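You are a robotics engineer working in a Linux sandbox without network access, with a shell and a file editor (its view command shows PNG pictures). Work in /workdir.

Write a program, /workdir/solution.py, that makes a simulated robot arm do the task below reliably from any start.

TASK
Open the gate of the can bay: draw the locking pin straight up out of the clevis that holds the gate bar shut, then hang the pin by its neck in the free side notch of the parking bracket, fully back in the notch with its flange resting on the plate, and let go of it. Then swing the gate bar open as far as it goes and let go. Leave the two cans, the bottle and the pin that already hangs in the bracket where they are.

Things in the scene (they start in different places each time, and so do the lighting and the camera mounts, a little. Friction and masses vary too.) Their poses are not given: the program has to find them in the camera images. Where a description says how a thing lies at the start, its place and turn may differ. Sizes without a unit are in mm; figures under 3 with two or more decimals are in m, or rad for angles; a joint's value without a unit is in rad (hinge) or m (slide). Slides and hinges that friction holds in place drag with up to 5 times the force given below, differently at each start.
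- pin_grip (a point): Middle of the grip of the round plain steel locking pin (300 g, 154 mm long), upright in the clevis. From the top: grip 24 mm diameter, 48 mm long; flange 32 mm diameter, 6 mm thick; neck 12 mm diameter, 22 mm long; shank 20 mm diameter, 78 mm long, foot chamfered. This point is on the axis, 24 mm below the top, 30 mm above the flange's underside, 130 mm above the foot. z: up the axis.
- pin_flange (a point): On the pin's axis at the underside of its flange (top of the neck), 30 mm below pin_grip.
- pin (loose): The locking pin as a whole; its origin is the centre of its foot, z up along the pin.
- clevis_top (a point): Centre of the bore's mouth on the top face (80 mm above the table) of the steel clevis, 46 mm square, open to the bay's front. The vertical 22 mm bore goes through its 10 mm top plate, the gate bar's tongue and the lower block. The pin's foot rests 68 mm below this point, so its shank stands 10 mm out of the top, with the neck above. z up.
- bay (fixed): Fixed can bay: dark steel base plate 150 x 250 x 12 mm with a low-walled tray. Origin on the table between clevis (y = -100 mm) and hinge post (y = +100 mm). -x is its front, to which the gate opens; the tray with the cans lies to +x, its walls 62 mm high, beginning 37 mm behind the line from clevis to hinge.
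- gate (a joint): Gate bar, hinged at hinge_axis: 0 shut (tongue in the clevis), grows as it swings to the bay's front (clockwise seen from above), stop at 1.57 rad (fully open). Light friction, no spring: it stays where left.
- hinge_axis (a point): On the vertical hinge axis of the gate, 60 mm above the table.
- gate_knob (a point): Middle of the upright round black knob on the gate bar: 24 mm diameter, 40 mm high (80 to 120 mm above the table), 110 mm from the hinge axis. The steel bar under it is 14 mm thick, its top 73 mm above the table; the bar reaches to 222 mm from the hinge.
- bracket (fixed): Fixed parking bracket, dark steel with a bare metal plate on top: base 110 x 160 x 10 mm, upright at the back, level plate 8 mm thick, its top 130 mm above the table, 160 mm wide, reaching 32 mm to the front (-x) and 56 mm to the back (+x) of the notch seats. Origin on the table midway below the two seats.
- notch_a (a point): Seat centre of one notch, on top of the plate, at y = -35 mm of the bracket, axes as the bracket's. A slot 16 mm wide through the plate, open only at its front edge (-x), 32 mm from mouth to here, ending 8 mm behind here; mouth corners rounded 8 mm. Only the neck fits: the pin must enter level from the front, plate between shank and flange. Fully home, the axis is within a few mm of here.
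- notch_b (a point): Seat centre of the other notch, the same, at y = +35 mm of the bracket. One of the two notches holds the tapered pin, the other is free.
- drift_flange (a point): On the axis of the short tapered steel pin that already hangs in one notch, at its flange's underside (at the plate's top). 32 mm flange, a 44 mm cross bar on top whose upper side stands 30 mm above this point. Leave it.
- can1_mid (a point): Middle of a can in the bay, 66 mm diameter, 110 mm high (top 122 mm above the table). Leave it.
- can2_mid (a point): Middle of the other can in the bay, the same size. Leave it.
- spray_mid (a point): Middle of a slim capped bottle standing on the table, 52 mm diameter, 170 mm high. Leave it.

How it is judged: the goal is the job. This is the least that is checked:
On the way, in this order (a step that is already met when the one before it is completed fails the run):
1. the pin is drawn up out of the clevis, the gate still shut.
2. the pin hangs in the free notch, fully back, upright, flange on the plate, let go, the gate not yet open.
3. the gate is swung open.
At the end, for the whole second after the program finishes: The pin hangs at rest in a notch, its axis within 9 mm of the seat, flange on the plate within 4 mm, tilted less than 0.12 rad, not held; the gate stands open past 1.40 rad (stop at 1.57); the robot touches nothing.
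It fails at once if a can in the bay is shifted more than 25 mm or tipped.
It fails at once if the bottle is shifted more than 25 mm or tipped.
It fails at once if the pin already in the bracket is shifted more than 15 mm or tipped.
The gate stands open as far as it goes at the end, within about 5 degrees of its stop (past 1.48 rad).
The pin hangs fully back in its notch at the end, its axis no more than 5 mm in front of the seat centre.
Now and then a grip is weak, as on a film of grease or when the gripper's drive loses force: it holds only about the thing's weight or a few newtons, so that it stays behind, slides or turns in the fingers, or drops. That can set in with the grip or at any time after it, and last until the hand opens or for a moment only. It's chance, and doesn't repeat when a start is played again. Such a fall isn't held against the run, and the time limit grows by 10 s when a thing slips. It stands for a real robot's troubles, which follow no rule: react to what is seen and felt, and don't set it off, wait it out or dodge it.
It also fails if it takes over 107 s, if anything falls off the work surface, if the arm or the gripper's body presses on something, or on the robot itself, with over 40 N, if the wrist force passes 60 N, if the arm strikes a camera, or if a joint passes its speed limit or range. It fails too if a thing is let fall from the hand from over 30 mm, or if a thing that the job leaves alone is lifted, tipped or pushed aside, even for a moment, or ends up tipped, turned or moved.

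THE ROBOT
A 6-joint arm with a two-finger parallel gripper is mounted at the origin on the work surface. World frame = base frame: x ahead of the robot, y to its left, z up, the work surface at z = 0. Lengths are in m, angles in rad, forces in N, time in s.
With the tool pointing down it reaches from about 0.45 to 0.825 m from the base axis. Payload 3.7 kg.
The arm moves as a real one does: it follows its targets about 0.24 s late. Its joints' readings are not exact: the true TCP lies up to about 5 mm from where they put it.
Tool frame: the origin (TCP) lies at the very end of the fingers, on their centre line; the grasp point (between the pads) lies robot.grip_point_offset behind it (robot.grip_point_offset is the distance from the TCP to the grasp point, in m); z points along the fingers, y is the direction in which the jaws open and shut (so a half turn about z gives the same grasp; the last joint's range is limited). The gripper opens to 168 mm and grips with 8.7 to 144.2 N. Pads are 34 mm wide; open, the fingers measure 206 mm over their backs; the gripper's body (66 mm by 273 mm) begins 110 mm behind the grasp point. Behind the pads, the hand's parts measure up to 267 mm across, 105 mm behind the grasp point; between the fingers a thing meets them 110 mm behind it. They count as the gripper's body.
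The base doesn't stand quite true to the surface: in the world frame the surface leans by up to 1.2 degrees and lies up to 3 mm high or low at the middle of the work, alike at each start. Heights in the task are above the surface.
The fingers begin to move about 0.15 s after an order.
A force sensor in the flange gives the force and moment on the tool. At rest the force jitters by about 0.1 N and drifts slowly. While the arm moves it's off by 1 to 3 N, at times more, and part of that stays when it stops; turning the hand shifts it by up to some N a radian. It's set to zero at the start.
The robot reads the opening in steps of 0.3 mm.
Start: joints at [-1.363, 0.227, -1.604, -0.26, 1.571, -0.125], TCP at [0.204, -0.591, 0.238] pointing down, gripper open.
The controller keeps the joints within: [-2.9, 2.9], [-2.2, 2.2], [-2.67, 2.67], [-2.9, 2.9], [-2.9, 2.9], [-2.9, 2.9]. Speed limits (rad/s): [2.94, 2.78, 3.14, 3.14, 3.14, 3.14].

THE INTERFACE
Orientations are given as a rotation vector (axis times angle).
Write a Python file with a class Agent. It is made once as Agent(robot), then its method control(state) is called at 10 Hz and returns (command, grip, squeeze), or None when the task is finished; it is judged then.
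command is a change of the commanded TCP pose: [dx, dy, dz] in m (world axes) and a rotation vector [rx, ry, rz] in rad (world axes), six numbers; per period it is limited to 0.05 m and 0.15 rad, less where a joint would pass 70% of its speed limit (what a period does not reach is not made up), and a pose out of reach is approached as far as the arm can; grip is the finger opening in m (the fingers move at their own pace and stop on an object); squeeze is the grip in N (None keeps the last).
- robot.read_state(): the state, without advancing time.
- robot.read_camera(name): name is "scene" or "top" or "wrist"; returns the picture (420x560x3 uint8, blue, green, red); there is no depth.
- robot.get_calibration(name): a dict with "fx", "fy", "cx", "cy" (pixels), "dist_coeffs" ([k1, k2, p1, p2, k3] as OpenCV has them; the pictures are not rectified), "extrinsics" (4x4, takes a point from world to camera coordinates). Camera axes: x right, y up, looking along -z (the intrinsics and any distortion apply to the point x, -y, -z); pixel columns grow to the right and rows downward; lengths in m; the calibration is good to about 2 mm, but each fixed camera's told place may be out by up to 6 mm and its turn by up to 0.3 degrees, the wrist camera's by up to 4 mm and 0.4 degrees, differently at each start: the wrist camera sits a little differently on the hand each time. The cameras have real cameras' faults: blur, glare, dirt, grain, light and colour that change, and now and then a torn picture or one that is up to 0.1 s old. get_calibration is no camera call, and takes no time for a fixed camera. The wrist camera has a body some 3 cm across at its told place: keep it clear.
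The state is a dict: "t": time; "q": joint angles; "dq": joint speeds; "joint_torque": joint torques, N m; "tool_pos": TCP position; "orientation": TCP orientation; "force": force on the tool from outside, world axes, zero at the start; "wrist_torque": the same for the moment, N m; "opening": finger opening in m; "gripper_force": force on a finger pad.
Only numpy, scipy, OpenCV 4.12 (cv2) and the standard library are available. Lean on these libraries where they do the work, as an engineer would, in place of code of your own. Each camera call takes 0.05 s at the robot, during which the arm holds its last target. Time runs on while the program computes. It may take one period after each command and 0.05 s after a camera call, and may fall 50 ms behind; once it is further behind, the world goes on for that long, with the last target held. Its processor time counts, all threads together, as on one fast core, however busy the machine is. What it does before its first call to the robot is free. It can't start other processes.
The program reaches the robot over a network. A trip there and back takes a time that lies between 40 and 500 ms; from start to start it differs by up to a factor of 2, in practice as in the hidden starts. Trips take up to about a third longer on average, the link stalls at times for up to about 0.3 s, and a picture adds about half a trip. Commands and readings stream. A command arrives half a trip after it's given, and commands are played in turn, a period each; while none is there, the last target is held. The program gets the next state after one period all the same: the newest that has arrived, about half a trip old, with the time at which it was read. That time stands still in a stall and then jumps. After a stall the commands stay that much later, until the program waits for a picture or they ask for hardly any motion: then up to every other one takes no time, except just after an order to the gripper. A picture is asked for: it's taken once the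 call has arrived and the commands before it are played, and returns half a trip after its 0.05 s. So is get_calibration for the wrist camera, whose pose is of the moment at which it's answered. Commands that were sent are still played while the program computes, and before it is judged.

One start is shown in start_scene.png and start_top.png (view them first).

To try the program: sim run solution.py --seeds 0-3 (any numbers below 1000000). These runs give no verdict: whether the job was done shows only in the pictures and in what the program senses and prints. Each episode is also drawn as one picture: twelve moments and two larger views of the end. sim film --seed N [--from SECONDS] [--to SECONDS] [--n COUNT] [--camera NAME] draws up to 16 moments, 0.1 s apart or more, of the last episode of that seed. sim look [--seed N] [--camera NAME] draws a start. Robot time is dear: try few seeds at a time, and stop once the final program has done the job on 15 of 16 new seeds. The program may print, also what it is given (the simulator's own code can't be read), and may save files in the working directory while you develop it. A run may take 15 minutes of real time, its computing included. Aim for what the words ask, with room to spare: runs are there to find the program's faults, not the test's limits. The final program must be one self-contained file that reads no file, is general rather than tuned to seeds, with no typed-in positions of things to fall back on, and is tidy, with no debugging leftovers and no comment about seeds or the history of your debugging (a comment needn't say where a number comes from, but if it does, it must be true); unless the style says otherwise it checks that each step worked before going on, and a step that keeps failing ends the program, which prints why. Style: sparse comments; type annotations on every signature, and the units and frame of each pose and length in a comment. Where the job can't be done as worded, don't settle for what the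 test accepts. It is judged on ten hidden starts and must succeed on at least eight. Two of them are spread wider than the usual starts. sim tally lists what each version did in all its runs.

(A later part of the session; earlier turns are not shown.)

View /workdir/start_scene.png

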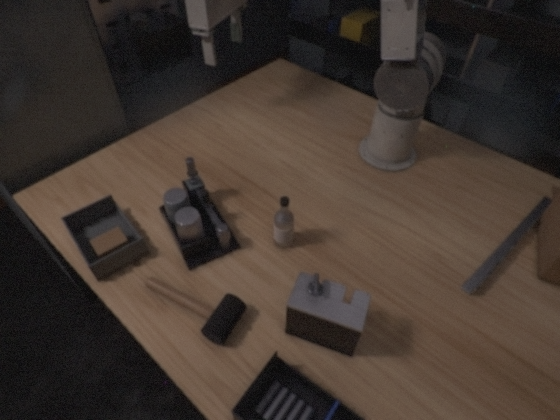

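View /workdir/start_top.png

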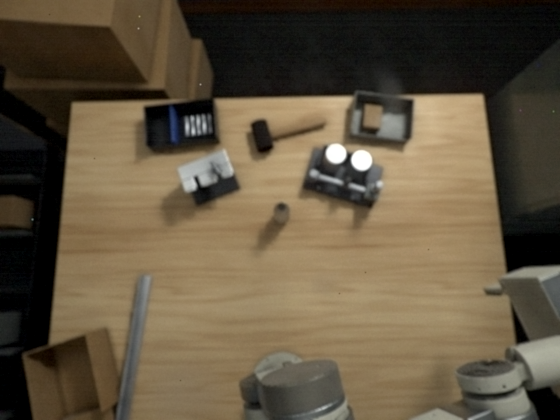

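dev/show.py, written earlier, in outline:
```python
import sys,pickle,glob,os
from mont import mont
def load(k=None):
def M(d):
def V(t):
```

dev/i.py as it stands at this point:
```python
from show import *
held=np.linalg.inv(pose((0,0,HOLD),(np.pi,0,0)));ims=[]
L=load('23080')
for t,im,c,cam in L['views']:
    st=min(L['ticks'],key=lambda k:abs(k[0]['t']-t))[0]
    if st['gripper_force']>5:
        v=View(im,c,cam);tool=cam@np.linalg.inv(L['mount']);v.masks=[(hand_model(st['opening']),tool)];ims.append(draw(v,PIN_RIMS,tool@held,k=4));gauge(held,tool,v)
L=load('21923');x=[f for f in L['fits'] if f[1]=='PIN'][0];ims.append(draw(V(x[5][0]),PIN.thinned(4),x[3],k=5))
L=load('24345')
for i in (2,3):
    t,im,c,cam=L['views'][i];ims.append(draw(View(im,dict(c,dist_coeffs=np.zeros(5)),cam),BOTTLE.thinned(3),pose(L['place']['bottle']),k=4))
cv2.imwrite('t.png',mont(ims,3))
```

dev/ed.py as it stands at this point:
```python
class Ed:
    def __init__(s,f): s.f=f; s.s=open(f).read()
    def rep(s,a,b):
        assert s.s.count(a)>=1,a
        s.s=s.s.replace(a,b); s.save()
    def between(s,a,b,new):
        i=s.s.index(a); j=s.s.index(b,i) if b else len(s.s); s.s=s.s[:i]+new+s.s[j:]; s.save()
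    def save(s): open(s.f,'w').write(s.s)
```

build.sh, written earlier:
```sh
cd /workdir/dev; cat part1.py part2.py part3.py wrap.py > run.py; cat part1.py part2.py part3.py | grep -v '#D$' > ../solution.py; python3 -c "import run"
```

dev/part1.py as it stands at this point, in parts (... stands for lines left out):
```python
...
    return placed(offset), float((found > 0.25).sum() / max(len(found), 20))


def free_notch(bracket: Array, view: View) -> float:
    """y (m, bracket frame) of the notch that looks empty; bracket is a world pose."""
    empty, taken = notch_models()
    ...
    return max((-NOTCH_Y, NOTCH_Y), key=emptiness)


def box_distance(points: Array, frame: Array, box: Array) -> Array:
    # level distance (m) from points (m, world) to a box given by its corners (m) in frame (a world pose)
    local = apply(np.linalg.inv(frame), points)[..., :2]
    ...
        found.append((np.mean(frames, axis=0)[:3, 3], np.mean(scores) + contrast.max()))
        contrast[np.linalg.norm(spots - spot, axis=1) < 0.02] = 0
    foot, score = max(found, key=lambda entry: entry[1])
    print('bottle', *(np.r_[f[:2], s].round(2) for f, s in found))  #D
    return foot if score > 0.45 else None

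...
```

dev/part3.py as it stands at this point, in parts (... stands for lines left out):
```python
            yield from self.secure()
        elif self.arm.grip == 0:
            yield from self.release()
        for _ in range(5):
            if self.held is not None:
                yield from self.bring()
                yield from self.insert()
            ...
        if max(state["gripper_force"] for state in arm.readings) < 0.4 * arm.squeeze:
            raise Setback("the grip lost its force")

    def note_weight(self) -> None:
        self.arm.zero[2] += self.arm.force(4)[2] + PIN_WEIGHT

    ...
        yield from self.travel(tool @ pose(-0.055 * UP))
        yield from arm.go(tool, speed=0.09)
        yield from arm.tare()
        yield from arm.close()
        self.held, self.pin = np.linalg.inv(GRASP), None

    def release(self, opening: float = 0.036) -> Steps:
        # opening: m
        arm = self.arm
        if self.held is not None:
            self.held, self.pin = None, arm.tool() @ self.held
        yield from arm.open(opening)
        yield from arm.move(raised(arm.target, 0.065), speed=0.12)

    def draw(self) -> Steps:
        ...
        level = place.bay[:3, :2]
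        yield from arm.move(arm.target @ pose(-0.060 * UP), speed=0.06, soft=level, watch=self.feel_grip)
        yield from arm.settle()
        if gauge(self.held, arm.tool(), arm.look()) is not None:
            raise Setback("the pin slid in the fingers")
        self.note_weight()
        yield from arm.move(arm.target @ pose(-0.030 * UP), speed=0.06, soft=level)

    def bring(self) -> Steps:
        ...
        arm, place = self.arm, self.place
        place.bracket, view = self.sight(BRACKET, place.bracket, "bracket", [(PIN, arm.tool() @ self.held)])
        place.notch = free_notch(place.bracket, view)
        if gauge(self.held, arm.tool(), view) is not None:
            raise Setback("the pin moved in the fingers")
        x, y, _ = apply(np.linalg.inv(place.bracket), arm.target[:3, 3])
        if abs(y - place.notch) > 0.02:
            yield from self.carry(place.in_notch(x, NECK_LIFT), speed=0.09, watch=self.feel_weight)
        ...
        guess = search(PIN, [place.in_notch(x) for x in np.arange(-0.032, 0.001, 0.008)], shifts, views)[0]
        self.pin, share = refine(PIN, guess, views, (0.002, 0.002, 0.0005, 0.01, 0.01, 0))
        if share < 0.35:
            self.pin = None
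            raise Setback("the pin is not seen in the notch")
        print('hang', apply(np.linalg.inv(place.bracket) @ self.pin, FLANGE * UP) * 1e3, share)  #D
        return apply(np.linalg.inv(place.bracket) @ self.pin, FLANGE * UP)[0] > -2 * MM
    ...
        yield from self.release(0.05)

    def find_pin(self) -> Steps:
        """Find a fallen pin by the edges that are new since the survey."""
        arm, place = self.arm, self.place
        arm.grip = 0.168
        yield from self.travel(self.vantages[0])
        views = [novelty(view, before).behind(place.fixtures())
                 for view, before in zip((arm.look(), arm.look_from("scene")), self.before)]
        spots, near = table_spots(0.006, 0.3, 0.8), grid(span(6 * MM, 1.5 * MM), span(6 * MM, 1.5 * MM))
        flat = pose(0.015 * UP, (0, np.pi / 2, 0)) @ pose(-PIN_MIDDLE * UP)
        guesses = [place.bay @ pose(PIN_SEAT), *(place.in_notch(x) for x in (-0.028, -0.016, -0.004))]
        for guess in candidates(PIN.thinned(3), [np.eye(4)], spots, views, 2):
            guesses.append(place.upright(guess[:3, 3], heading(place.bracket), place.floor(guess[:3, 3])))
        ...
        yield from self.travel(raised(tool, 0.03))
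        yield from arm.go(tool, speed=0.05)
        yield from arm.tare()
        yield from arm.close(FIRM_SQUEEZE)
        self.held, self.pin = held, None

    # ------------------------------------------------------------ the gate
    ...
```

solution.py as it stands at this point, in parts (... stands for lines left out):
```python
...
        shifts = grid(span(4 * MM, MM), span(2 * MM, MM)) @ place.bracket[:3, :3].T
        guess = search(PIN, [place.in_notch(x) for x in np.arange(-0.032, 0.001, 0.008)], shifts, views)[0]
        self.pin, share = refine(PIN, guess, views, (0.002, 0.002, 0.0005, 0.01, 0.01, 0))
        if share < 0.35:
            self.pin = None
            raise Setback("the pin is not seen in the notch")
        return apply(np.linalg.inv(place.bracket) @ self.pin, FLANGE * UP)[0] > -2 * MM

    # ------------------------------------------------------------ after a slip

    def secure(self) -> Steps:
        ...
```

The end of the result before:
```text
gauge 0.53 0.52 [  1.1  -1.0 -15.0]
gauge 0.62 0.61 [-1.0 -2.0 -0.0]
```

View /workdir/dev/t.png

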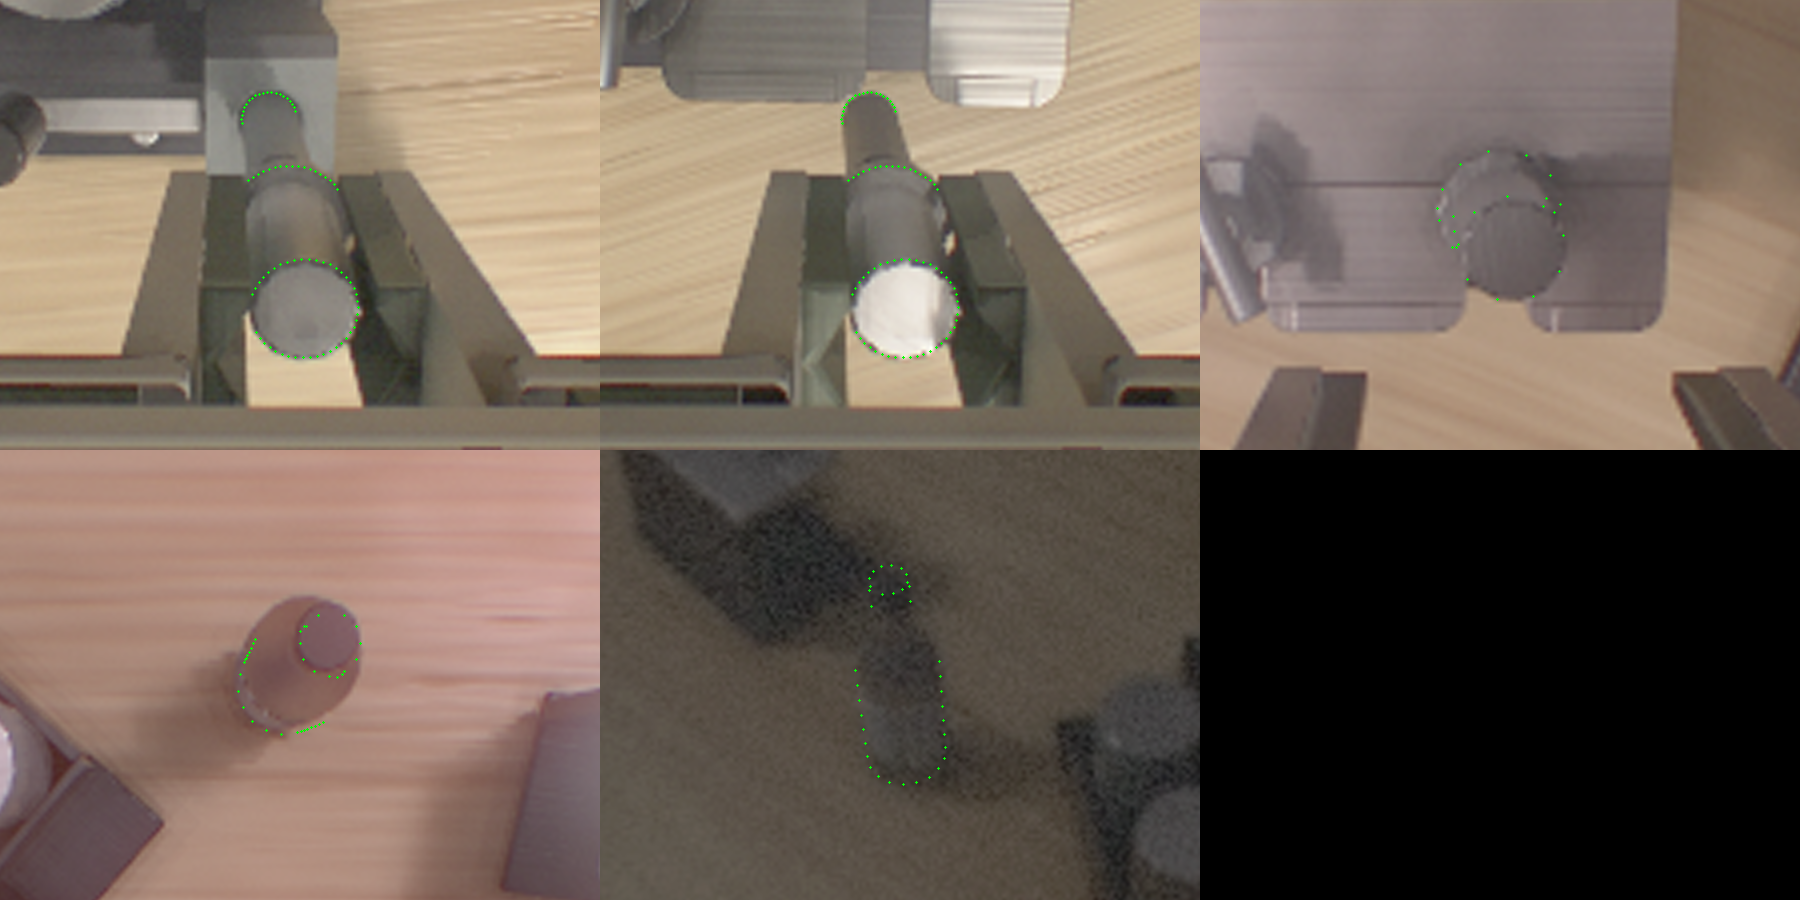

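```bash
cd /workdir/dev; python3 show.py ticks 23080 11 17.5 | cut -c1-6,22-; cat > i.py <<'E'
from show import *
L=load('23080');print([round(v[0],1) for v in L['views']])
cv2.imwrite('t.png',mont([cv2.resize(v[1][120:300,180:420],None,fx=3,fy=3) for v in L['views'][6:8]],2))
E
python3 i.py
```

View /workdir/dev/t.png

```text
11.0 p/draw/take/tare/wait [579.3  56.7 121.6] e [-0.3  0.2 -0.9] F [ 0.2 -0.4 -0.2] o 40.1 0
11.1 p/draw/take/tare/wait [579.2  56.7 121.3] e [-0.2  0.2 -0.6] F [ 0.4 -0.3 -0.3] o 40.1 0
11.2 p/draw/take/close/wait [579.1  56.7 121.1] e [-0.1  0.2 -0.3] F [-0.1 -0.0  0.2] o 40.1 0
11.3 p/draw/take/close/wait [579.1  56.7 121.0] e [-0.1  0.2 -0.3] F [ 0.0 -0.0  0.2] o 40.1 0
11.4 p/draw/take/close/wait [579.0  56.7 121.0] e [-0.1  0.2 -0.2] F [0.1 0.0 0.2] o 40.1 0
11.5 p/draw/take/close/wait [579.0  56.7 121.0] e [-0.1  0.2 -0.2] F [0.2 0.0 0.2] o 40.1 0
11.6 p/draw/take/close/wait [579.0  56.7 120.9] e [-0.0  0.1 -0.2] F [ 0.3 -0.1 -0.2] o 34.7 0
11.7 p/draw/take/close/wait [579.0  56.7 120.9] e [-0.0  0.1 -0.2] F [ 0.5 -0.1  0.4] o 23.7 16
11.8 p/draw/take/close/wait [579.0  56.8 120.9] e [-0.0  0.1 -0.2] F [0.3 0.1 0.2] o 23.7 16
11.9 p/draw/move [579.0  56.8 120.9] e [-0.0  0.0  1.2] F [0.3 0.3 0.1] o 23.7 16
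12.0 p/draw/move [579.0  56.8 120.9] e [-0.1  0.0  5.3] F [0.4 0.3 0.3] o 23.7 16
12.1 p/draw/move [579.0  56.8 120.9] e [-0.1  0.0 10.8] F [0.4 0.4 0.1] o 23.7 16
12.2 p/draw/move [579.0  56.8 120.9] e [-0.1  0.0 16.2] F [0.3 0.3 0.4] o 23.7 16
12.3 p/draw/move [578.9  56.8 120.9] e [-0.0 -0.0 21.7] F [1.1 0.5 1.6] o 23.7 16
12.4 p/draw/move [577.6  56.9 121.4] e [ 1.2 -0.1 26.6] F [ 0.0  0.8 -2.4] o 23.7 16
12.5 p/draw/move [577.9  56.9 125.1] e [ 1.0 -0.1 28.4] F [-0.4  0.7 -2.8] o 23.7 16
12.6 p/draw/move [578.7  56.8 131.4] e [ 0.1 -0.0 27.5] F [-0.5  0.6 -1.8] o 23.7 16
12.7 p/draw/move [579.0  56.8 137.1] e [-0.2 -0.0 27.3] F [-0.1  0.5 -1.9] o 23.7 16
12.8 p/draw/move [579.0  56.8 142.5] e [-0.3 -0.0 27.4] F [ 0.1  0.8 -1.8] o 23.7 16
12.9 p/draw/move [579.0  56.8 146.5] e [-0.3 -0.0 28.8] F [-0.7  0.8 -2.0] o 23.7 16
13.0 p/draw/move [579.0  56.8 152.7] e [-0.2 -0.0 26.7] F [-0.1  0.5 -1.1] o 23.4 16
13.1 p/draw/move [578.9  56.8 157.7] e [-0.2 -0.0 23.1] F [-0.3  0.6 -1.2] o 23.4 16
13.2 p/draw/settle/wait [578.9  56.7 164.0] e [-0.2  0.0 16.8] F [-0.7  0.2 -1.9] o 22.5 16
13.3 p/draw/settle/wait [579.1  56.7 169.2] e [-0.4  0.1 11.6] F [-0.1  0.8 -0.6] o 5.5 0
13.4 p/draw/settle/wait [579.2  56.7 174.7] e [-0.4  0.1  6.1] F [ 0.8  0.9 -0.5] o 0.6 0
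13.5 p/draw/settle/wait [579.2  56.7 178.2] e [-0.4  0.1  2.6] F [-0.3  0.2  0.6] o 0.6 0
13.6 p/draw/settle/wait [579.0  56.7 179.7] e [-0.2  0.1  1.0] F [-0.6  0.0 -0.2] o 0.6 0
13.7 pt [578.7  56.7 180.1] e [-0.0  0.1  0.7] F [ 0.0  0.5 -0.5] o 0.6 0
14.2 pt [578.7  56.7 180.8] e [ 0.0  0.1 -0.0] F [ 0.0  0.3 -0.5] o 0.6 0
14.3 pt [578.7  56.7 180.9] e [-0.0  0.1 -0.1] F [-0.1  0.5 -0.3] o 0.6 0
14.4 pt [578.7  56.7 180.9] e [-0.0  0.1 -0.1] F [-0.3  0.4 -0.6] o 0.6 0
14.5 pt [578.7  56.7 180.9] e [-0.0  0.1 -0.1] F [-0.3  0.6 -0.5] o 0.6 0
14.6 pt [578.7  56.7 180.9] e [-0.0  0.1 -0.1] F [-0.4  0.8 -0.5] o 0.6 0
14.7 pt [578.7  56.7 180.9] e [-0.0  0.1 -0.1] F [-0.3  0.2 -0.5] o 0.6 0
14.8 pt [578.7  56.7 180.9] e [-0.0  0.1 -0.1] F [-0.2  0.4 -0.5] o 0.6 0
14.9 pt [578.7  56.7 180.9] e [-0.0  0.1 -0.1] F [-0.1  0.5 -0.6] o 0.6 0
15.0 p/secure/release/open/wait [578.7  56.7 180.9] e [-0.0  0.1 -0.1] F [-0.2  0.6 -0.5] o 0.6 0
15.1 p/secure/release/open/wait [578.8  56.7 180.9] e [-0.0  0.1 -0.1] F [-0.1  0.7 -0.2] o 0.6 0
15.1 p/secure/release/open/wait [578.7  56.7 180.9] e [-0.0  0.1 -0.1] F [-0.1  0.5 -0.3] o 0.6 0
15.3 p/secure/release/open/wait [578.7  56.7 180.9] e [-0.0  0.1 -0.1] F [-0.0  0.4 -0.5] o 0.6 0
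15.4 p/secure/release/open/wait [578.7  56.7 180.9] e [-0.0  0.1 -0.1] F [-0.0  0.6 -0.3] o 7.9 0
15.5 p/secure/release/open/wait [578.7  56.7 180.9] e [-0.0  0.1 -0.1] F [-0.3  0.3 -0.3] o 22.5 0
15.6 p/secure/release/move [578.7  56.7 180.9] e [-0.0  0.1  0.4] F [-0.1  0.5 -0.1] o 34.0 0
15.7 p/secure/release/move [578.8  56.7 180.9] e [-0.0  0.1  2.9] F [-0.2  0.5 -0.3] o 35.9 0
15.8 p/secure/release/move [578.7  56.7 180.9] e [-0.0  0.1  8.3] F [-0.0  0.3 -0.3] o 35.9 0
15.9 p/secure/release/move [578.8  56.6 180.9] e [-0.0  0.2 16.7] F [-0.1  0.3 -0.0] o 35.9 0
16.0 p/secure/release/move [578.7  56.6 180.9] e [-0.0  0.2 27.0] F [-0.2  0.4 -0.2] o 35.9 0
16.1 p/secure/release/move [578.6  56.6 181.2] e [ 0.1  0.2 37.5] F [-0.0  0.7 -0.7] o 35.9 0
16.2 p/secure/release/move [578.6  56.6 182.1] e [ 0.2  0.2 46.8] F [ 0.5  0.7 -0.8] o 35.9 0
16.3 p/secure/release/move [578.5  56.6 186.2] e [ 0.2  0.2 51.1] F [ 0.2  0.5 -0.7] o 35.9 0
16.4 p/secure/release/move [578.6  56.6 191.2] e [ 0.1  0.2 51.5] F [ 0.4  1.1 -1.0] o 35.9 0
16.5 p/secure/release/move [578.9  56.6 201.0] e [-0.2  0.2 44.2] F [-0.5 -0.2 -0.5] o 35.9 0
16.6 p/secure/release/move [579.1  56.6 210.1] e [-0.4  0.2 35.6] F [-0.2  0.6 -0.3] o 35.9 0
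16.7 p/draw/travel/go/move [579.3  56.6 221.1] e [-0.6  0.2 23.5] F [-1.1  1.0  0.6] o 35.9 0
16.8 p/draw/travel/go/move [579.4  56.6 228.9] e [-0.7  0.2 11.2] F [-0.8  0.1 -0.3] o 35.9 0
16.9 p/draw/travel/go/move [579.4  56.6 236.3] e [-0.6  0.2 -6.1] F [0.2 1.0 0.5] o 35.9 0
17.0 p/draw/travel/go/move [579.1  56.6 241.6] e [ -0.4   0.2 -25.8] F [0.1 0.5 0.1] o 35.9 0
17.1 p/draw/travel/go/move [578.9  56.6 243.7] e [ -0.2   0.2 -42.3] F [-0.3  0.5 -0.2] o 35.9 0
17.2 p/draw/travel/go/move [578.8  56.6 244.0] e [ -0.1   0.2 -52.6] F [-0.2 -0.3 -1.0] o 39.2 0
17.3 p/draw/travel/go/move [579.5  56.6 243.2] e [ -0.8   0.2 -56.3] F [-0.5  0.1  0.9] o 39.8 0
17.4 p/draw/travel/go/move [579.7  56.6 237.0] e [ -0.9   0.2 -51.3] F [0.1 0.6 2.3] o 40.1 0
[0.0, 0.4, 4.2, 4.2, 4.2, 4.2, 8.0, 13.7, 18.2, 23.9, 30.1, 40.9, 44.5, 57.1]
```

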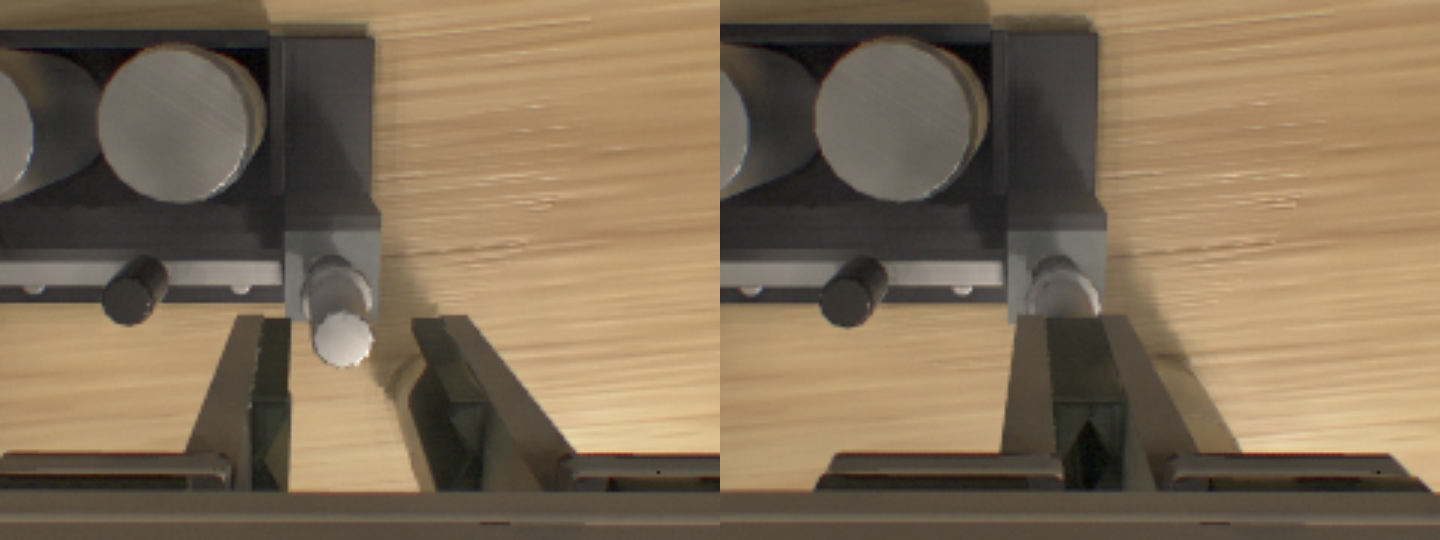

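```bash
cd /workdir/dev; python3 - <<'E'
from ed import Ed
e=Ed('part1.py')
e.between("def free_notch","def box_distance",'''def emptiness(bracket: Array, y: float, view: View) -> float:
    """Above zero if the notch at y (m, bracket frame) looks empty; bracket is a pose (m, world)."""
    (empty, taken), seat = notch_models(), [bracket @ pose((0, y, PLATE_TOP))]
    return (search(empty, seat, grid(span(MM, MM), span(MM, MM)), [view])[1]
            - search(taken, seat, grid(span(4 * MM, MM), span(4 * MM, MM)), [view])[1])


def free_notch(bracket: Array, view: View) -> float:
    # y (m, bracket frame) of the free notch; bracket: pose; m, world
    return NOTCH_Y if emptiness(bracket, NOTCH_Y, view) > emptiness(bracket, -NOTCH_Y, view) else -NOTCH_Y


''')
e.rep("    for _ in range(5):\n        spot =","    for _ in range(10):\n        spot =")
e.rep("print('bottle', *(np.r_[f[:2], s].round(2) for f, s in found))","print('bottle', foot, round(score, 2), round(max(s for f, s in found if np.linalg.norm(f - foot) > .02), 2))")
e=Ed('part3.py')
e.rep('''        if gauge(self.held, arm.tool(), arm.look()) is not None:
            raise Setback("the pin slid in the fingers")
''','''        self.check_hold(arm.look())
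''')
e.rep('''        if gauge(self.held, arm.tool(), view) is not None:
            raise Setback("the pin moved in the fingers")
''','''        self.check_hold(view)
''')
e.rep('''    def note_weight''','''    def check_hold(self, view: View) -> None:
        self.feel_grip()
        if gauge(self.held, self.arm.tool(), view) is not None:
            raise Setback("the pin moved in the fingers")

    def note_weight''')
e.rep("pose(-0.030 * UP), speed=0.06, soft=level)","pose(-0.030 * UP), speed=0.06, soft=level, watch=self.feel_grip)")
e.rep('''        yield from arm.close()
        self.held, self.pin = np.linalg.inv(GRASP), None''','''        self.pin = None
        yield from arm.close()
        self.held = np.linalg.inv(GRASP)''')
e.rep('''        yield from arm.close(FIRM_SQUEEZE)
        self.held, self.pin = held, None''','''        self.pin = None
        yield from arm.close(FIRM_SQUEEZE)
        self.held = held''')
e.rep('''"""Find a fallen pin by the edges that are new since the survey."""''','''"""Find a fallen pin: back in the clevis, or else by the edges that are new since the survey."""''')
e.between("        views = [novelty(","        flat = ",'''        fresh, seated = [arm.look(), arm.look_from("scene")], place.bay @ pose(PIN_SEAT)
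        spots, near = table_spots(0.006, 0.3, 0.8), grid(span(6 * MM, 1.5 * MM), span(6 * MM, 1.5 * MM))
        was, shown = search(PIN, [seated], near, [self.before[0].behind(place.fixtures())])
        gone = search(PIN, [was], np.zeros((1, 3)), [novelty(self.before[0], fresh[0]).behind(place.fixtures())])[1]
        print('gone', gone, shown)  #D
        if gone < 0.2 * shown:
            self.pin = seated
            return
        views = [novelty(*pair).behind(place.fixtures()) for pair in zip(fresh, self.before)]
''')
e.rep("[place.bay @ pose(PIN_SEAT), *(place.in_notch(x) for x in (-0.028, -0.016, -0.004))]","[place.in_notch(x) for x in (-0.028, -0.016, -0.004)]")
E
sh build.sh; cat > j.py <<'E'
from show import *
np.set_printoptions(precision=2)
for f in sorted(glob.glob('logs/*')):
    L=pickle.load(open(f,'rb'));P=L.get('place')
    if not P: continue
    y=P['notch'];o=[]
    for t,n,m,F,s,vs in L['fits']:
        if n=='BRACKET' and t>10:
            v=V(vs[0]);v.masks=v.masks[:1];w=[v.behind([(BRACKET,F)])]
            g=search(PIN,[F@pose((x,y,.03)) for x in np.arange(-.032,.001,.008)],grid(span(.004,.001),span(.002,.001))@F[:3,:3].T,w)[0]
            o.append(np.array([emptiness(F,y,v),emptiness(F,-y,v),refine(PIN,g,w,(.002,.002,.0005,.01,.01,0))[1]]))
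    W=[View(*x[1:]) for x in L['views'] if abs(x[3][2,3]-.55)<.01]
    for w in W[1:2]:
        b=W[0];b.camera=w.camera;fx=[(SHUT_BAY,P['bay'])];near=grid(span(.006,.0015),span(.006,.0015))
        was,shown=search(PIN,[P['bay']@pose(PIN_SEAT)],near,[b.behind(fx)]);o.append(('gone',round(search(PIN,[was],np.zeros((1,3)),[novelty(b,w).behind(fx)])[1],3),round(shown,2)))
    print(f[-9:],*o)
E
python3 j.py
```

```text
_7254.pkl [ 0.66 -0.02  0.26] [-0.19 -0.05  0.75]
_7258.pkl [0.63 0.03 0.23] [-0.13 -0.01  0.60]
_7261.pkl [ 0.72 -0.04  0.34] [-0.15 -0.03  0.75]
10804.pkl ('gone', 0.168, 0.43)
12025.pkl [ 0.67 -0.04  0.32] [-0.26 -0.11  0.78] ('gone', 0.109, 0.46)
12026.pkl [ 0.69 -0.20  0.28] [-0.20 -0.16  0.67] ('gone', 0.35, 0.53)
15570.pkl [ 0.72 -0.09  0.35] [-0.01 -0.03  0.59]
16784.pkl [ 0.62 -0.02  0.25] [0.62 0.03 0.33] [-0.23  0.02  0.86]
18160.pkl [ 0.65 -0.14  0.23] [-0.31 -0.04  0.92]
18161.pkl ('gone', 0.0, 0.53)
18162.pkl [0.72 0.04 0.36] [-0.17  0.04  0.80]
21923.pkl [0.48 0.03 0.20] [-0.16  0.04  0.43]
23080.pkl [ 0.46 -0.03  0.23] [-0.08 -0.08  0.60]
24345.pkl [ 0.61 -0.07  0.40] [-0.14 -0.01  0.73]
25503.pkl [ 0.70 -0.16  0.26] [-0.22 -0.16  0.71]
```

```bash
cd /workdir/dev; python3 - <<'E'
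from ed import Ed
e=Ed('part3.py')
e.rep("gone < 0.2 * shown","gone < 0.1 * shown")
e.between("        if share < 0.35:","    # ------------------------------------------------------------ after",'''        x = apply(np.linalg.inv(place.bracket) @ self.pin, FLANGE * UP)[0]  # m, bracket frame
        covered = emptiness(place.bracket, place.notch, view) < 0.25
        print('hang', round(x * 1e3, 1), round(share, 2), round(emptiness(place.bracket, place.notch, view), 2))  #D
        if not covered and (share < 0.45 or x > -8 * MM):
            self.pin = None
            raise Setback("the pin is not seen in the notch")
        return x > -2 * MM

''')
E
sh build.sh; sed -n 1,45p ../solution.py; sed -n '/^def finger_model/,/^# ------.* vision/p' ../solution.py; sed -n '/^# -----.* the job/,$p' ../solution.py; wc -l ../solution.py; awk 'length>120' ../solution.py
```

```text
"""Draw the locking pin, hang it in the parking bracket and swing the gate open.

Lengths are in m, angles in rad, forces in N and times in s unless a comment says otherwise.
A pose is a 4x4 matrix that takes points from a thing's own frame to the frame named with it.
"""
from collections import deque
from collections.abc import Callable, Generator, Iterator, Sequence
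from copy import copy
from itertools import islice, product
from typing import Any

import cv2
import numpy as np
from scipy.ndimage import gaussian_filter1d
from scipy.optimize import least_squares
from scipy.sparse.csgraph import dijkstra
from scipy.spatial import KDTree
from scipy.spatial.transform import Rotation, Slerp

Array = np.ndarray
Vector = Sequence[float] | Array
MM = 1e-3
UP = np.array([0.0, 0.0, 1.0])
PERIOD = 0.1

PLATE_TOP = 0.130  # m, z in the bracket frame
NOTCH_Y = 0.035  # m, y in the bracket frame
FLANGE = 0.100  # m, z of the flange's underside in the pin frame
PIN_LENGTH = 0.154  # m
PIN_MIDDLE = 0.084  # m, z of the centre of mass in the pin frame
PIN_WEIGHT = 3.0  # N
SQUEEZE = 16.0  # N, light enough for the pin to give in the fingers if it strikes something
LIGHT_SQUEEZE, FIRM_SQUEEZE = 10.0, 60.0  # N, for setting the pin down and for holding it crosswise
EMPTY = 0.017  # m, an opening below which the fingers hold neither grip nor shank
HOLD = 0.112  # m, z of the fingertips in the pin frame
PIN_SEAT = (0.0, -0.100, 0.012)  # m, the pin's foot in the bay frame
HINGE = (0.0, 0.100, 0.0)  # m, bay frame
KNOB = (0.0, -0.110, 0.098)  # m, the fingertips at the knob in the gate frame
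GATE_STOP = 1.57  # rad
FIXTURE_SPREAD = (0.01, 0.01, 0.005, 0.01, 0.01, 0.05)  # m and rad, the fixture's frame


class Setback(Exception):
    """A step went wrong and can be tried again."""

def finger_model(opening: float) -> Model:
    """Outline of the fingers at an opening (m) as the wrist camera sees it, in the tool frame."""
    model, half = Model(), np.array([0, opening / 2 / MM, 0])
    for start, end in FINGER_LINES:
        for side in (-1, 1):
            ends = (half + (start, end)) * (1, side, 1)
            model.line(*ends, step=np.linalg.norm(ends[1] - ends[0]) / 8)
    return model


def bottle_model() -> Model:
    model = Model()
    model.cylinder(0, 0, 26, 0, 100, sides=True)
    model.arc(0, 0, 1, 26)
    model.cylinder(0, 0, 11.7, 147, 170, rim=True, sides=True)
    return model


def rims_model() -> Model:
    """The rims of the pin alone, which show how far it has slid or turned in the hand."""
    model = Model()
    model.cylinders = PIN.cylinders
    for z, radius in ((4, 10), (106, 15.6), (154, 11.3)):
        model.arc(0, 0, z, radius, step=1.5)
    return model


def notch_models() -> tuple[Model, Model]:
    """The end of an empty slot, and the rim of a flange that covers it, about the seat centre."""
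    empty, taken = Model(), Model()
    empty.outline([(-10, -8), (8, -8), (8, 8), (-10, 8)], 0)
    taken.arc(0, 0, 5, 16)
    return empty, taken


# mm, tool frame, y counted from the pad's face
FINGER_LINES = (((16, 11, 0), (16, 18, 0)), ((16, 1, -2), (16, 8, -2)), ((16, 19, 0), (16, 21, -60)),
                ((12, 0, -2), (0, 6, -2)), ((0, 6, -2), (-12, 0, -2)), ((-16, 0, -4), (-16, 0, -45)))
PIN = add_pin(Model(), 0, 0, 0)
PIN_RIMS = rims_model()
GATE = add_gate(Model(), 0)
BAY = bay_model()
SHUT_BAY = add_gate(bay_model(), 100)
LOCKED_BAY = add_pin(add_gate(bay_model(), 100), 0, -100, 12)
BRACKET = bracket_model()
BOTTLE = bottle_model()


# ---------------------------------------------------------------- vision
# ---------------------------------------------------------------- the job

GRASP = pose(HOLD * UP) @ DOWN  # TCP pose on the upright pin; m, pin frame
# TCP poses with the table ahead in view; m, world
VANTAGES = [pose((x, y, 0.33)) @ DOWN for x, y in ((0.47, 0.0), (0.43, 0.1), (0.5, -0.1))]
TRAVEL_HEIGHT = 0.215  # m, world z at which the empty fingers clear everything
CARRY_HEIGHT = 0.018  # m, the pin's foot above the table
LINE_UP = -0.075  # m, x in the bracket frame where the pin is lined up with the notch
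NECK_LIFT = 0.008  # m, flange above the plate while the neck enters the slot
GATE_OPEN = GATE_STOP - 0.04  # rad
ATTEMPTS = 6


class Agent:
    def __init__(self, robot: Any) -> None:
        self.arm = Arm(robot)
        self.place: Workplace
        self.top = self.arm.look_from("top")
        self.vantages = deque(VANTAGES)
        self.before: list[View] = []  # wrist and scene pictures at the first of vantages, the pin not yet moved
        self.angle = 0.0  # rad, how far the gate is thought to be open
        self.pin: Array | None = None  # where the loose pin is thought to be; m, world
        self.held: Array | None = None  # pose of the pin in the hand; m, tool frame
        self.steps = self.run()

    def control(self, state: dict) -> tuple[Array, float, float] | None:
        self.arm.update(state)
        try:
            return next(self.steps), self.arm.grip, self.arm.squeeze
        except StopIteration:
            print("Done: the pin hangs in its notch and the gate is open.")
        except Failure as failure:
            print(f"Stopped: {failure}.")
        return None

    def run(self) -> Steps:
        yield from self.persist("finding things", self.survey)
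        yield from self.persist("parking the pin", self.park_pin)
        yield from self.persist("opening the gate", self.open_gate)

    def persist(self, name: str, step: Callable[[], Steps]) -> Steps:
        for _ in range(ATTEMPTS):
            try:
                yield from step()
                return
            except Setback as setback:
                print(f"{self.arm.state['t']:.1f} s, {name}: {setback}.")
                yield from self.arm.halt()
        raise Failure(f"{name} failed {ATTEMPTS} times")

    def travel(self, goal: Array) -> Steps:
        """Take the empty hand over everything to a TCP pose (m, world)."""
        start, way = self.arm.target, None
        swing = np.linalg.norm(rotation_between(start, goal))
        if swing > 1.0:
            way = self.place.transit(start, goal, hand_probes(self.arm.grip))
        if swing < 0.2 and np.linalg.norm((goal - start)[:2, 3]) < 0.01:
            way = [goal]
        over = [raised(end, max(0.0, TRAVEL_HEIGHT - end[2, 3])) for end in (start, goal)]
        yield from self.arm.go(*(way or [*over, goal]))

    def sight(self, model: Model, guess: Array, name: str,
              masks: Sequence[tuple[Model, Array]] = ()) -> tuple[Array, View]:
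        """A fixture's pose (m, world) from a fresh wrist picture, and that picture."""
        near = grid(span(12 * MM, 2 * MM), span(12 * MM, 2 * MM))
        for _ in range(3):
            view = self.arm.look()
            masked = view.behind(masks)
            start = search(model, [guess @ turn(yaw) for yaw in span(0.02, 0.02)], near, [masked])[0]
            frame, share = refine(model, start, [masked], FIXTURE_SPREAD)
            if share > 0.55:
                return frame, view
        raise Setback(f"the {name} is not seen where it was")

    def survey(self) -> Steps:
        arm = self.arm
        top, first = self.top, arm.look()
        if self.before:
            self.vantages.rotate(-1)
        yield from arm.go(self.vantages[0], speed=0.35)
        yield from arm.tare()
        wide, scene = self.before = [arm.look(), arm.look_from("scene")]
        if not arm.calibrate([first.image, wide.image]):
            raise Setback("the wrist camera does not show the fingers")
        wide.camera = arm.tool() @ arm.mount
        spots, frames = table_spots(0.008, 0.38, 0.83), []
        for model, name in ((LOCKED_BAY, "bay"), (BRACKET, "bracket")):
            frames.append(find_fixture(model, spots, top, wide))
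            if frames[-1] is None:
                raise Setback(f"the {name} is not found")
            spots = spots[box_distance(spots, frames[-1], model.boxes[0]) > 0.02]
        bottle = find_bottle([(BAY, frames[0]), (BRACKET, frames[1])], [top, wide, scene])
        if bottle is None:
            raise Setback("the bottle is not found")
        self.place = Workplace(*frames, bottle, free_notch(frames[1], wide))
        self.pin = self.place.bay @ pose(PIN_SEAT)

    # ------------------------------------------------------------ the pin

    def park_pin(self) -> Steps:
        """Carry on from wherever the pin is until it is seen hanging fully back in the notch."""
        if self.held is not None:
            yield from self.secure()
        elif self.arm.grip == 0:
            yield from self.release()
        for _ in range(5):
            if self.held is not None:
                yield from self.bring()
                yield from self.insert()
            elif self.pin is None:
                yield from self.find_pin()
            elif self.pin[2, 2] < 0.7:
                yield from self.pick_lying()
                yield from self.put_down()
            elif self.in_clevis(self.pin):
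                yield from self.draw()
            elif not self.in_slot(self.pin):
                yield from self.pick_standing()
            elif (yield from self.hangs_home()):
                return
            else:
                yield from self.take(self.pin @ GRASP, 0.036)
                yield from self.seat(3 * MM)
        if self.pin is None or not self.in_slot(self.pin) or not (yield from self.hangs_home()):
            raise Setback("the pin is not home yet")

    def in_clevis(self, pin: Array) -> bool:
        # pin: pose; m, world
        offset = apply(np.linalg.inv(self.place.bay), pin[:3, 3]) - PIN_SEAT
        return bool(np.linalg.norm(offset[:2]) < 0.012 and offset[2] < 0.068)

    def in_slot(self, pin: Array, front: float = -0.034) -> bool:
        # pin: pose; m, world. front: least x; m, bracket frame
        x, y, z = apply(np.linalg.inv(self.place.bracket) @ pin, FLANGE * UP)
        return bool(front < x < 0.02 and abs(y - self.place.notch) < 0.015 and abs(z - PLATE_TOP) < 0.018)

    def feel_grip(self) -> None:
        arm = self.arm
        if arm.state["opening"] < EMPTY:
            raise Setback("the pin fell out of the fingers")
        if max(state["gripper_force"] for state in arm.readings) < 0.4 * arm.squeeze:
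            raise Setback("the grip lost its force")

    def check_hold(self, view: View) -> None:
        self.feel_grip()
        if gauge(self.held, self.arm.tool(), view) is not None:
            raise Setback("the pin moved in the fingers")

    def note_weight(self) -> None:
        self.arm.zero[2] += self.arm.force(4)[2] + PIN_WEIGHT

    def feel_weight(self) -> None:
        self.feel_grip()
        if self.arm.force(4)[2] > -0.3 * PIN_WEIGHT:
            raise Setback("the hand no longer bears the pin's weight")

    def carry(self, *pins: Array, speed: float, soft: Array | None = None,
              watch: Callable[[], None] | None = None) -> Steps:
        # pins: poses (m, world) for the held pin; speed: m/s; soft: axes (world) to yield along
        grasp = np.linalg.inv(self.held)
        yield from self.arm.move(*(pin @ grasp for pin in pins), speed=speed, soft=soft, watch=watch)

    def take(self, tool: Array, opening: float) -> Steps:
        """Come down on the upright pin at a TCP pose (m, world) with an opening (m), and grip it."""
        arm = self.arm
        arm.grip = opening
        yield from self.travel(tool @ pose(-0.055 * UP))
        yield from arm.go(tool, speed=0.09)
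        yield from arm.tare()
        self.pin = None
        yield from arm.close()
        self.held = np.linalg.inv(GRASP)

    def release(self, opening: float = 0.036) -> Steps:
        # opening: m
        arm = self.arm
        if self.held is not None:
            self.held, self.pin = None, arm.tool() @ self.held
        yield from arm.open(opening)
        yield from arm.move(raised(arm.target, 0.065), speed=0.12)

    def draw(self) -> Steps:
        """Grip the pin and draw it straight up out of the clevis."""
        arm, place = self.arm, self.place
        arm.grip = 0.04
        yield from self.travel(place.upright_grasp(place.bay @ pose(PIN_SEAT), 0.04) @ pose(-0.065 * UP))
        place.bay, _ = self.sight(LOCKED_BAY, place.bay, "bay")
        yield from self.take(place.upright_grasp(place.bay @ pose(PIN_SEAT), 0.04), 0.04)
        level = place.bay[:3, :2]
        yield from arm.move(arm.target @ pose(-0.060 * UP), speed=0.06, soft=level, watch=self.feel_grip)
        yield from arm.settle()
        self.check_hold(arm.look())
        self.note_weight()
        yield from arm.move(arm.target @ pose(-0.030 * UP), speed=0.06, soft=level, watch=self.feel_grip)

    def bring(self) -> Steps:
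        """Carry the pin to the front of the free notch, low where there is a way."""
        place, pin = self.place, self.arm.target @ self.held
        start = pin[:3, 3]
        if box_distance(start, place.bay, BAY.boxes[0]) < 0.03 and start[2] > 0.08:
            start = apply(place.bay, (-0.08, PIN_SEAT[1], 0))
        lane = place.lane(start, place.in_notch(LINE_UP)[:3, 3])
        if lane is None:
            goal = place.in_notch(-0.058, NECK_LIFT)
            way = [raised(pin, 0.2 - pin[2, 3]), raised(goal, 0.2 - goal[2, 3]), goal]
        else:
            yaws = np.linspace(heading(pin), heading(place.bracket), len(lane))
            way = [place.upright(spot, yaw, CARRY_HEIGHT) for spot, yaw in zip(lane, yaws)]
            way.insert(0, raised(way[0], pin[2, 3] - way[0][2, 3]))
        yield from self.carry(*way, speed=0.18, watch=self.feel_weight)
        yield from self.arm.settle()

    def insert(self) -> Steps:
        """Line the neck up with the free notch by a fresh picture, then seat the pin."""
        arm, place = self.arm, self.place
        place.bracket, view = self.sight(BRACKET, place.bracket, "bracket", [(PIN, arm.tool() @ self.held)])
        place.notch = free_notch(place.bracket, view)
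        self.check_hold(view)
        x, y, _ = apply(np.linalg.inv(place.bracket), arm.target[:3, 3])
        if abs(y - place.notch) > 0.02:
            yield from self.carry(place.in_notch(x, NECK_LIFT), speed=0.09, watch=self.feel_weight)
        yield from self.carry(place.in_notch(-0.052, NECK_LIFT), speed=0.07, watch=self.feel_weight)
        yield from self.seat(NECK_LIFT)

    def seat(self, lift: float) -> Steps:
        """Slide the neck to the slot's end, flange lift (m) above the plate, set it down and let go."""
        arm, place = self.arm, self.place
        back, side, up = place.bracket[:3, :3].T
        free = arm.force(4)

        def watch() -> None:
            if (free - arm.force(2)) @ back > 8:
                raise Setback("the pin caught on its way into the notch")
            if arm.state["opening"] < EMPTY:
                raise Setback("the pin fell out of the fingers")

        x = apply(np.linalg.inv(place.bracket), arm.target[:3, 3])[0]
        yield from self.carry(place.in_notch(x, lift), place.in_notch(-1 * MM, lift),
                              speed=0.04, soft=side[:, None], watch=watch)
        yield from arm.creep(back, 6 * MM, 2.5)
        arm.squeeze = LIGHT_SQUEEZE
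        yield from arm.move(pose((3 * MM - lift) * up) @ arm.target, speed=0.015)
        yield from arm.creep(-up, 6 * MM, 2.0, speed=0.002)
        yield from self.release()

    def hangs_home(self) -> Steps:
        """Look at the hanging pin; gives whether it is fully back in the notch."""
        place = self.place
        self.arm.grip = 0.06
        yield from self.travel(place.in_notch(-0.03, 0.075) @ GRASP)
        place.bracket, view = self.sight(BRACKET, place.bracket, "bracket", [(PIN, self.pin)])
        views = [view.behind(place.fixtures())]
        shifts = grid(span(4 * MM, MM), span(2 * MM, MM)) @ place.bracket[:3, :3].T
        guess = search(PIN, [place.in_notch(x) for x in np.arange(-0.032, 0.001, 0.008)], shifts, views)[0]
        self.pin, share = refine(PIN, guess, views, (0.002, 0.002, 0.0005, 0.01, 0.01, 0))
        x = apply(np.linalg.inv(place.bracket) @ self.pin, FLANGE * UP)[0]  # m, bracket frame
        covered = emptiness(place.bracket, place.notch, view) < 0.25
        if not covered and (share < 0.45 or x > -8 * MM):
            self.pin = None
            raise Setback("the pin is not seen in the notch")
        return x > -2 * MM

    # ------------------------------------------------------------ after a slip

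    def secure(self) -> Steps:
        """Find out what became of the held pin, and put it down for a fresh grip unless it is still held well."""
        arm, place = self.arm, self.place
        pin = arm.target @ self.held
        if arm.state["opening"] < EMPTY:
            self.held, self.pin = None, pin if self.in_clevis(pin) or self.in_slot(pin) else None
            yield from self.release()
        elif self.in_clevis(pin):
            yield from self.lower_into_clevis(apply(np.linalg.inv(place.bay), pin[:3, 3])[2] - PIN_SEAT[2])
        elif self.in_slot(pin, -0.008):
            yield from self.release()
        else:
            if self.in_slot(pin, LINE_UP):
                yield from self.carry(place.in_notch(LINE_UP, NECK_LIFT), speed=0.04)
                yield from arm.settle()
            moved = gauge(self.held, arm.tool(), arm.look())
            if moved is not None:
                self.held = moved
            weak = arm.state["gripper_force"] < 0.4 * arm.squeeze
            if weak or not np.allclose(self.held @ GRASP, np.eye(4)):
                yield from self.put_down()
            else:
                self.note_weight()

    def lower_into_clevis(self, lift: float) -> Steps:
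        """Go back down the bore by lift (m), letting go as soon as the pin's foot is home."""
        arm = self.arm
        arm.squeeze = LIGHT_SQUEEZE
        for frame in arm.route([arm.target @ pose(max(0.0, lift - 3 * MM) * UP)], 0.04):
            if arm.force()[2] > 3:
                arm.grip = 0.04
            yield arm.step(frame)
        yield from arm.wait(0.4)
        yield from self.release(0.04)

    def put_down(self) -> Steps:
        """Stand the held pin on a free part of the table, or lay it there if this grasp cannot stand it."""
        arm, place = self.arm, self.place
        way = place.stand_plan(arm.target, self.held) or place.lay_plan(arm.target, self.held)
        if way is None:
            raise Failure("there is no room to put the pin down")
        yield from arm.go(*way, speed=0.25)
        if arm.state["opening"] < EMPTY:
            raise Setback("the pin fell out of the fingers")
        yield from arm.wait(0.3)
        yield from arm.creep(-UP, 0.02, 1.8, speed=0.004)
        yield from arm.wait(0.3)
        yield from self.release(0.05)

    def find_pin(self) -> Steps:
        """Find a fallen pin: back in the clevis, or else by the edges that are new since the survey."""
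        arm, place = self.arm, self.place
        arm.grip = 0.168
        yield from self.travel(self.vantages[0])
        fresh, seated = [arm.look(), arm.look_from("scene")], place.bay @ pose(PIN_SEAT)
        spots, near = table_spots(0.006, 0.3, 0.8), grid(span(6 * MM, 1.5 * MM), span(6 * MM, 1.5 * MM))
        was, shown = search(PIN, [seated], near, [self.before[0].behind(place.fixtures())])
        gone = search(PIN, [was], np.zeros((1, 3)), [novelty(self.before[0], fresh[0]).behind(place.fixtures())])[1]
        if gone < 0.1 * shown:
            self.pin = seated
            return
        views = [novelty(*pair).behind(place.fixtures()) for pair in zip(fresh, self.before)]
        flat = pose(0.015 * UP, (0, np.pi / 2, 0)) @ pose(-PIN_MIDDLE * UP)
        guesses = [place.in_notch(x) for x in (-0.028, -0.016, -0.004)]
        for guess in candidates(PIN.thinned(3), [np.eye(4)], spots, views, 2):
            guesses.append(place.upright(guess[:3, 3], heading(place.bracket), place.floor(guess[:3, 3])))
        turns = [turn(yaw) @ flat for yaw in np.arange(0, 2 * np.pi, 0.1)]
        for guess in candidates(PIN.thinned(3), turns, busiest(spots, views[0]), views[:1], 2):
            guesses += self.lying_near(guess)
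        self.pin, score = search(PIN, guesses, near, views[:1])
        if score < 0.1:
            self.pin = None
            raise Setback("the fallen pin is not found")

    def lying_near(self, pin: Array) -> list[Array]:
        # resting poses (m, world), either end first, about a lying pin's pose (m, world)
        middle, yaw = apply(pin, PIN_LENGTH / 2 * UP), np.arctan2(pin[1, 2], pin[0, 2])
        yaws = [yaw + flip + change for flip in (0, np.pi) for change in span(0.09, 0.03)]
        return [self.place.lying(middle + (PIN_MIDDLE - PIN_LENGTH / 2) * turn(each)[:3, 0], each) for each in yaws]

    def inspect(self, guesses: Sequence[Array], spread: Vector) -> None:
        """Fix the loose pin's pose from a close picture, near one of guesses (m, world)."""
        views = [self.arm.look().behind(self.place.fixtures())]
        guess = search(PIN, guesses, grid(span(18 * MM, 1.5 * MM), span(18 * MM, 1.5 * MM)), views)[0]
        self.pin, share = refine(PIN, guess, views, spread)
        if share < 0.3:
            self.pin = None
            raise Setback("the pin is not where it was thought to be")

    def pick_standing(self) -> Steps:
        place, foot = self.place, self.pin[:3, 3]
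        pin = place.upright(foot, heading(place.bracket), place.floor(foot))
        self.arm.grip = 0.08
        yield from self.travel(pin @ pose((-0.01, 0, 0.1)) @ GRASP)
        self.inspect([pin], (0.003, 0.003, 0.002, 0.003, 0.003, 0))
        yield from self.take(place.upright_grasp(self.pin, 0.04), 0.04)
        yield from self.arm.go(raised(self.arm.target, CARRY_HEIGHT), speed=0.06)
        yield from self.arm.wait(0.3)

    def pick_lying(self) -> Steps:
        arm, place = self.arm, self.place
        middle = apply(self.pin, PIN_MIDDLE * UP)
        reach = max(np.linalg.norm(middle[:2]) - 0.06, 0.37)
        arm.grip = 0.168
        yield from self.travel(turn(np.arctan2(middle[1], middle[0])) @ pose((reach, 0, TRAVEL_HEIGHT)) @ DOWN)
        self.inspect(self.lying_near(self.pin), (0.001, 0.003, 0.003, 0.03, 0.003, 0))
        tool, held = place.lying_grasp(self.pin)
        arm.grip = LYING_OPENING
        yield from self.travel(raised(tool, 0.03))
        yield from arm.go(tool, speed=0.05)
        yield from arm.tare()
        self.pin = None
        yield from arm.close(FIRM_SQUEEZE)
        self.held = held

    # ------------------------------------------------------------ the gate

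    def sight_gate(self) -> None:
        """Measure the bay's pose and the gate's angle in a fresh wrist picture."""
        place = self.place
        place.bay, view = self.sight(BAY, place.bay, "bay")
        views, angle = [view.behind([(BAY, place.bay)])], np.pi / 4
        for changes in (span(0.82, 0.02), span(0.02, 0.004)):
            gate, score = search(GATE, [place.gate(angle + change) for change in changes], np.zeros((1, 3)), views)
            angle = -heading(np.linalg.inv(place.bay) @ gate)
        if score < 0.2:
            raise Setback("the gate bar is not seen")
        self.angle = angle

    def open_gate(self) -> Steps:
        """Swing the gate to its stop with the fingers astride the knob; clamping it would strain the hinge."""
        arm, place = self.arm, self.place
        arm.grip, play = 0.034, 5 * MM  # m
        yield from self.travel(raised(place.at_knob(self.angle, 0.0), 0.06))
        self.sight_gate()
        if self.angle < GATE_OPEN:
            astride = place.at_knob(self.angle, MM)
            yield from self.travel(raised(astride, 0.03))
            yield from arm.go(astride, speed=0.04)
            yield from arm.tare()
            arc, self.angle = np.linspace(self.angle, max(self.angle, 1.4), 30), GATE_STOP
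            yield from arm.move(*(place.at_knob(angle, play) for angle in arc), speed=0.07)
            yield from arm.go(place.at_knob(GATE_OPEN, play), speed=0.03)
            yield from arm.creep(-place.gate(GATE_STOP)[:3, 0], 0.010, 3.0, speed=0.002, relief=3 * MM)
            yield from arm.wait(0.7)
            yield from arm.go(raised(arm.target, 0.08), speed=0.12)
            self.sight_gate()
        if self.angle < GATE_OPEN:
            raise Setback("the gate stopped short of fully open")
1322 ../solution.py
```

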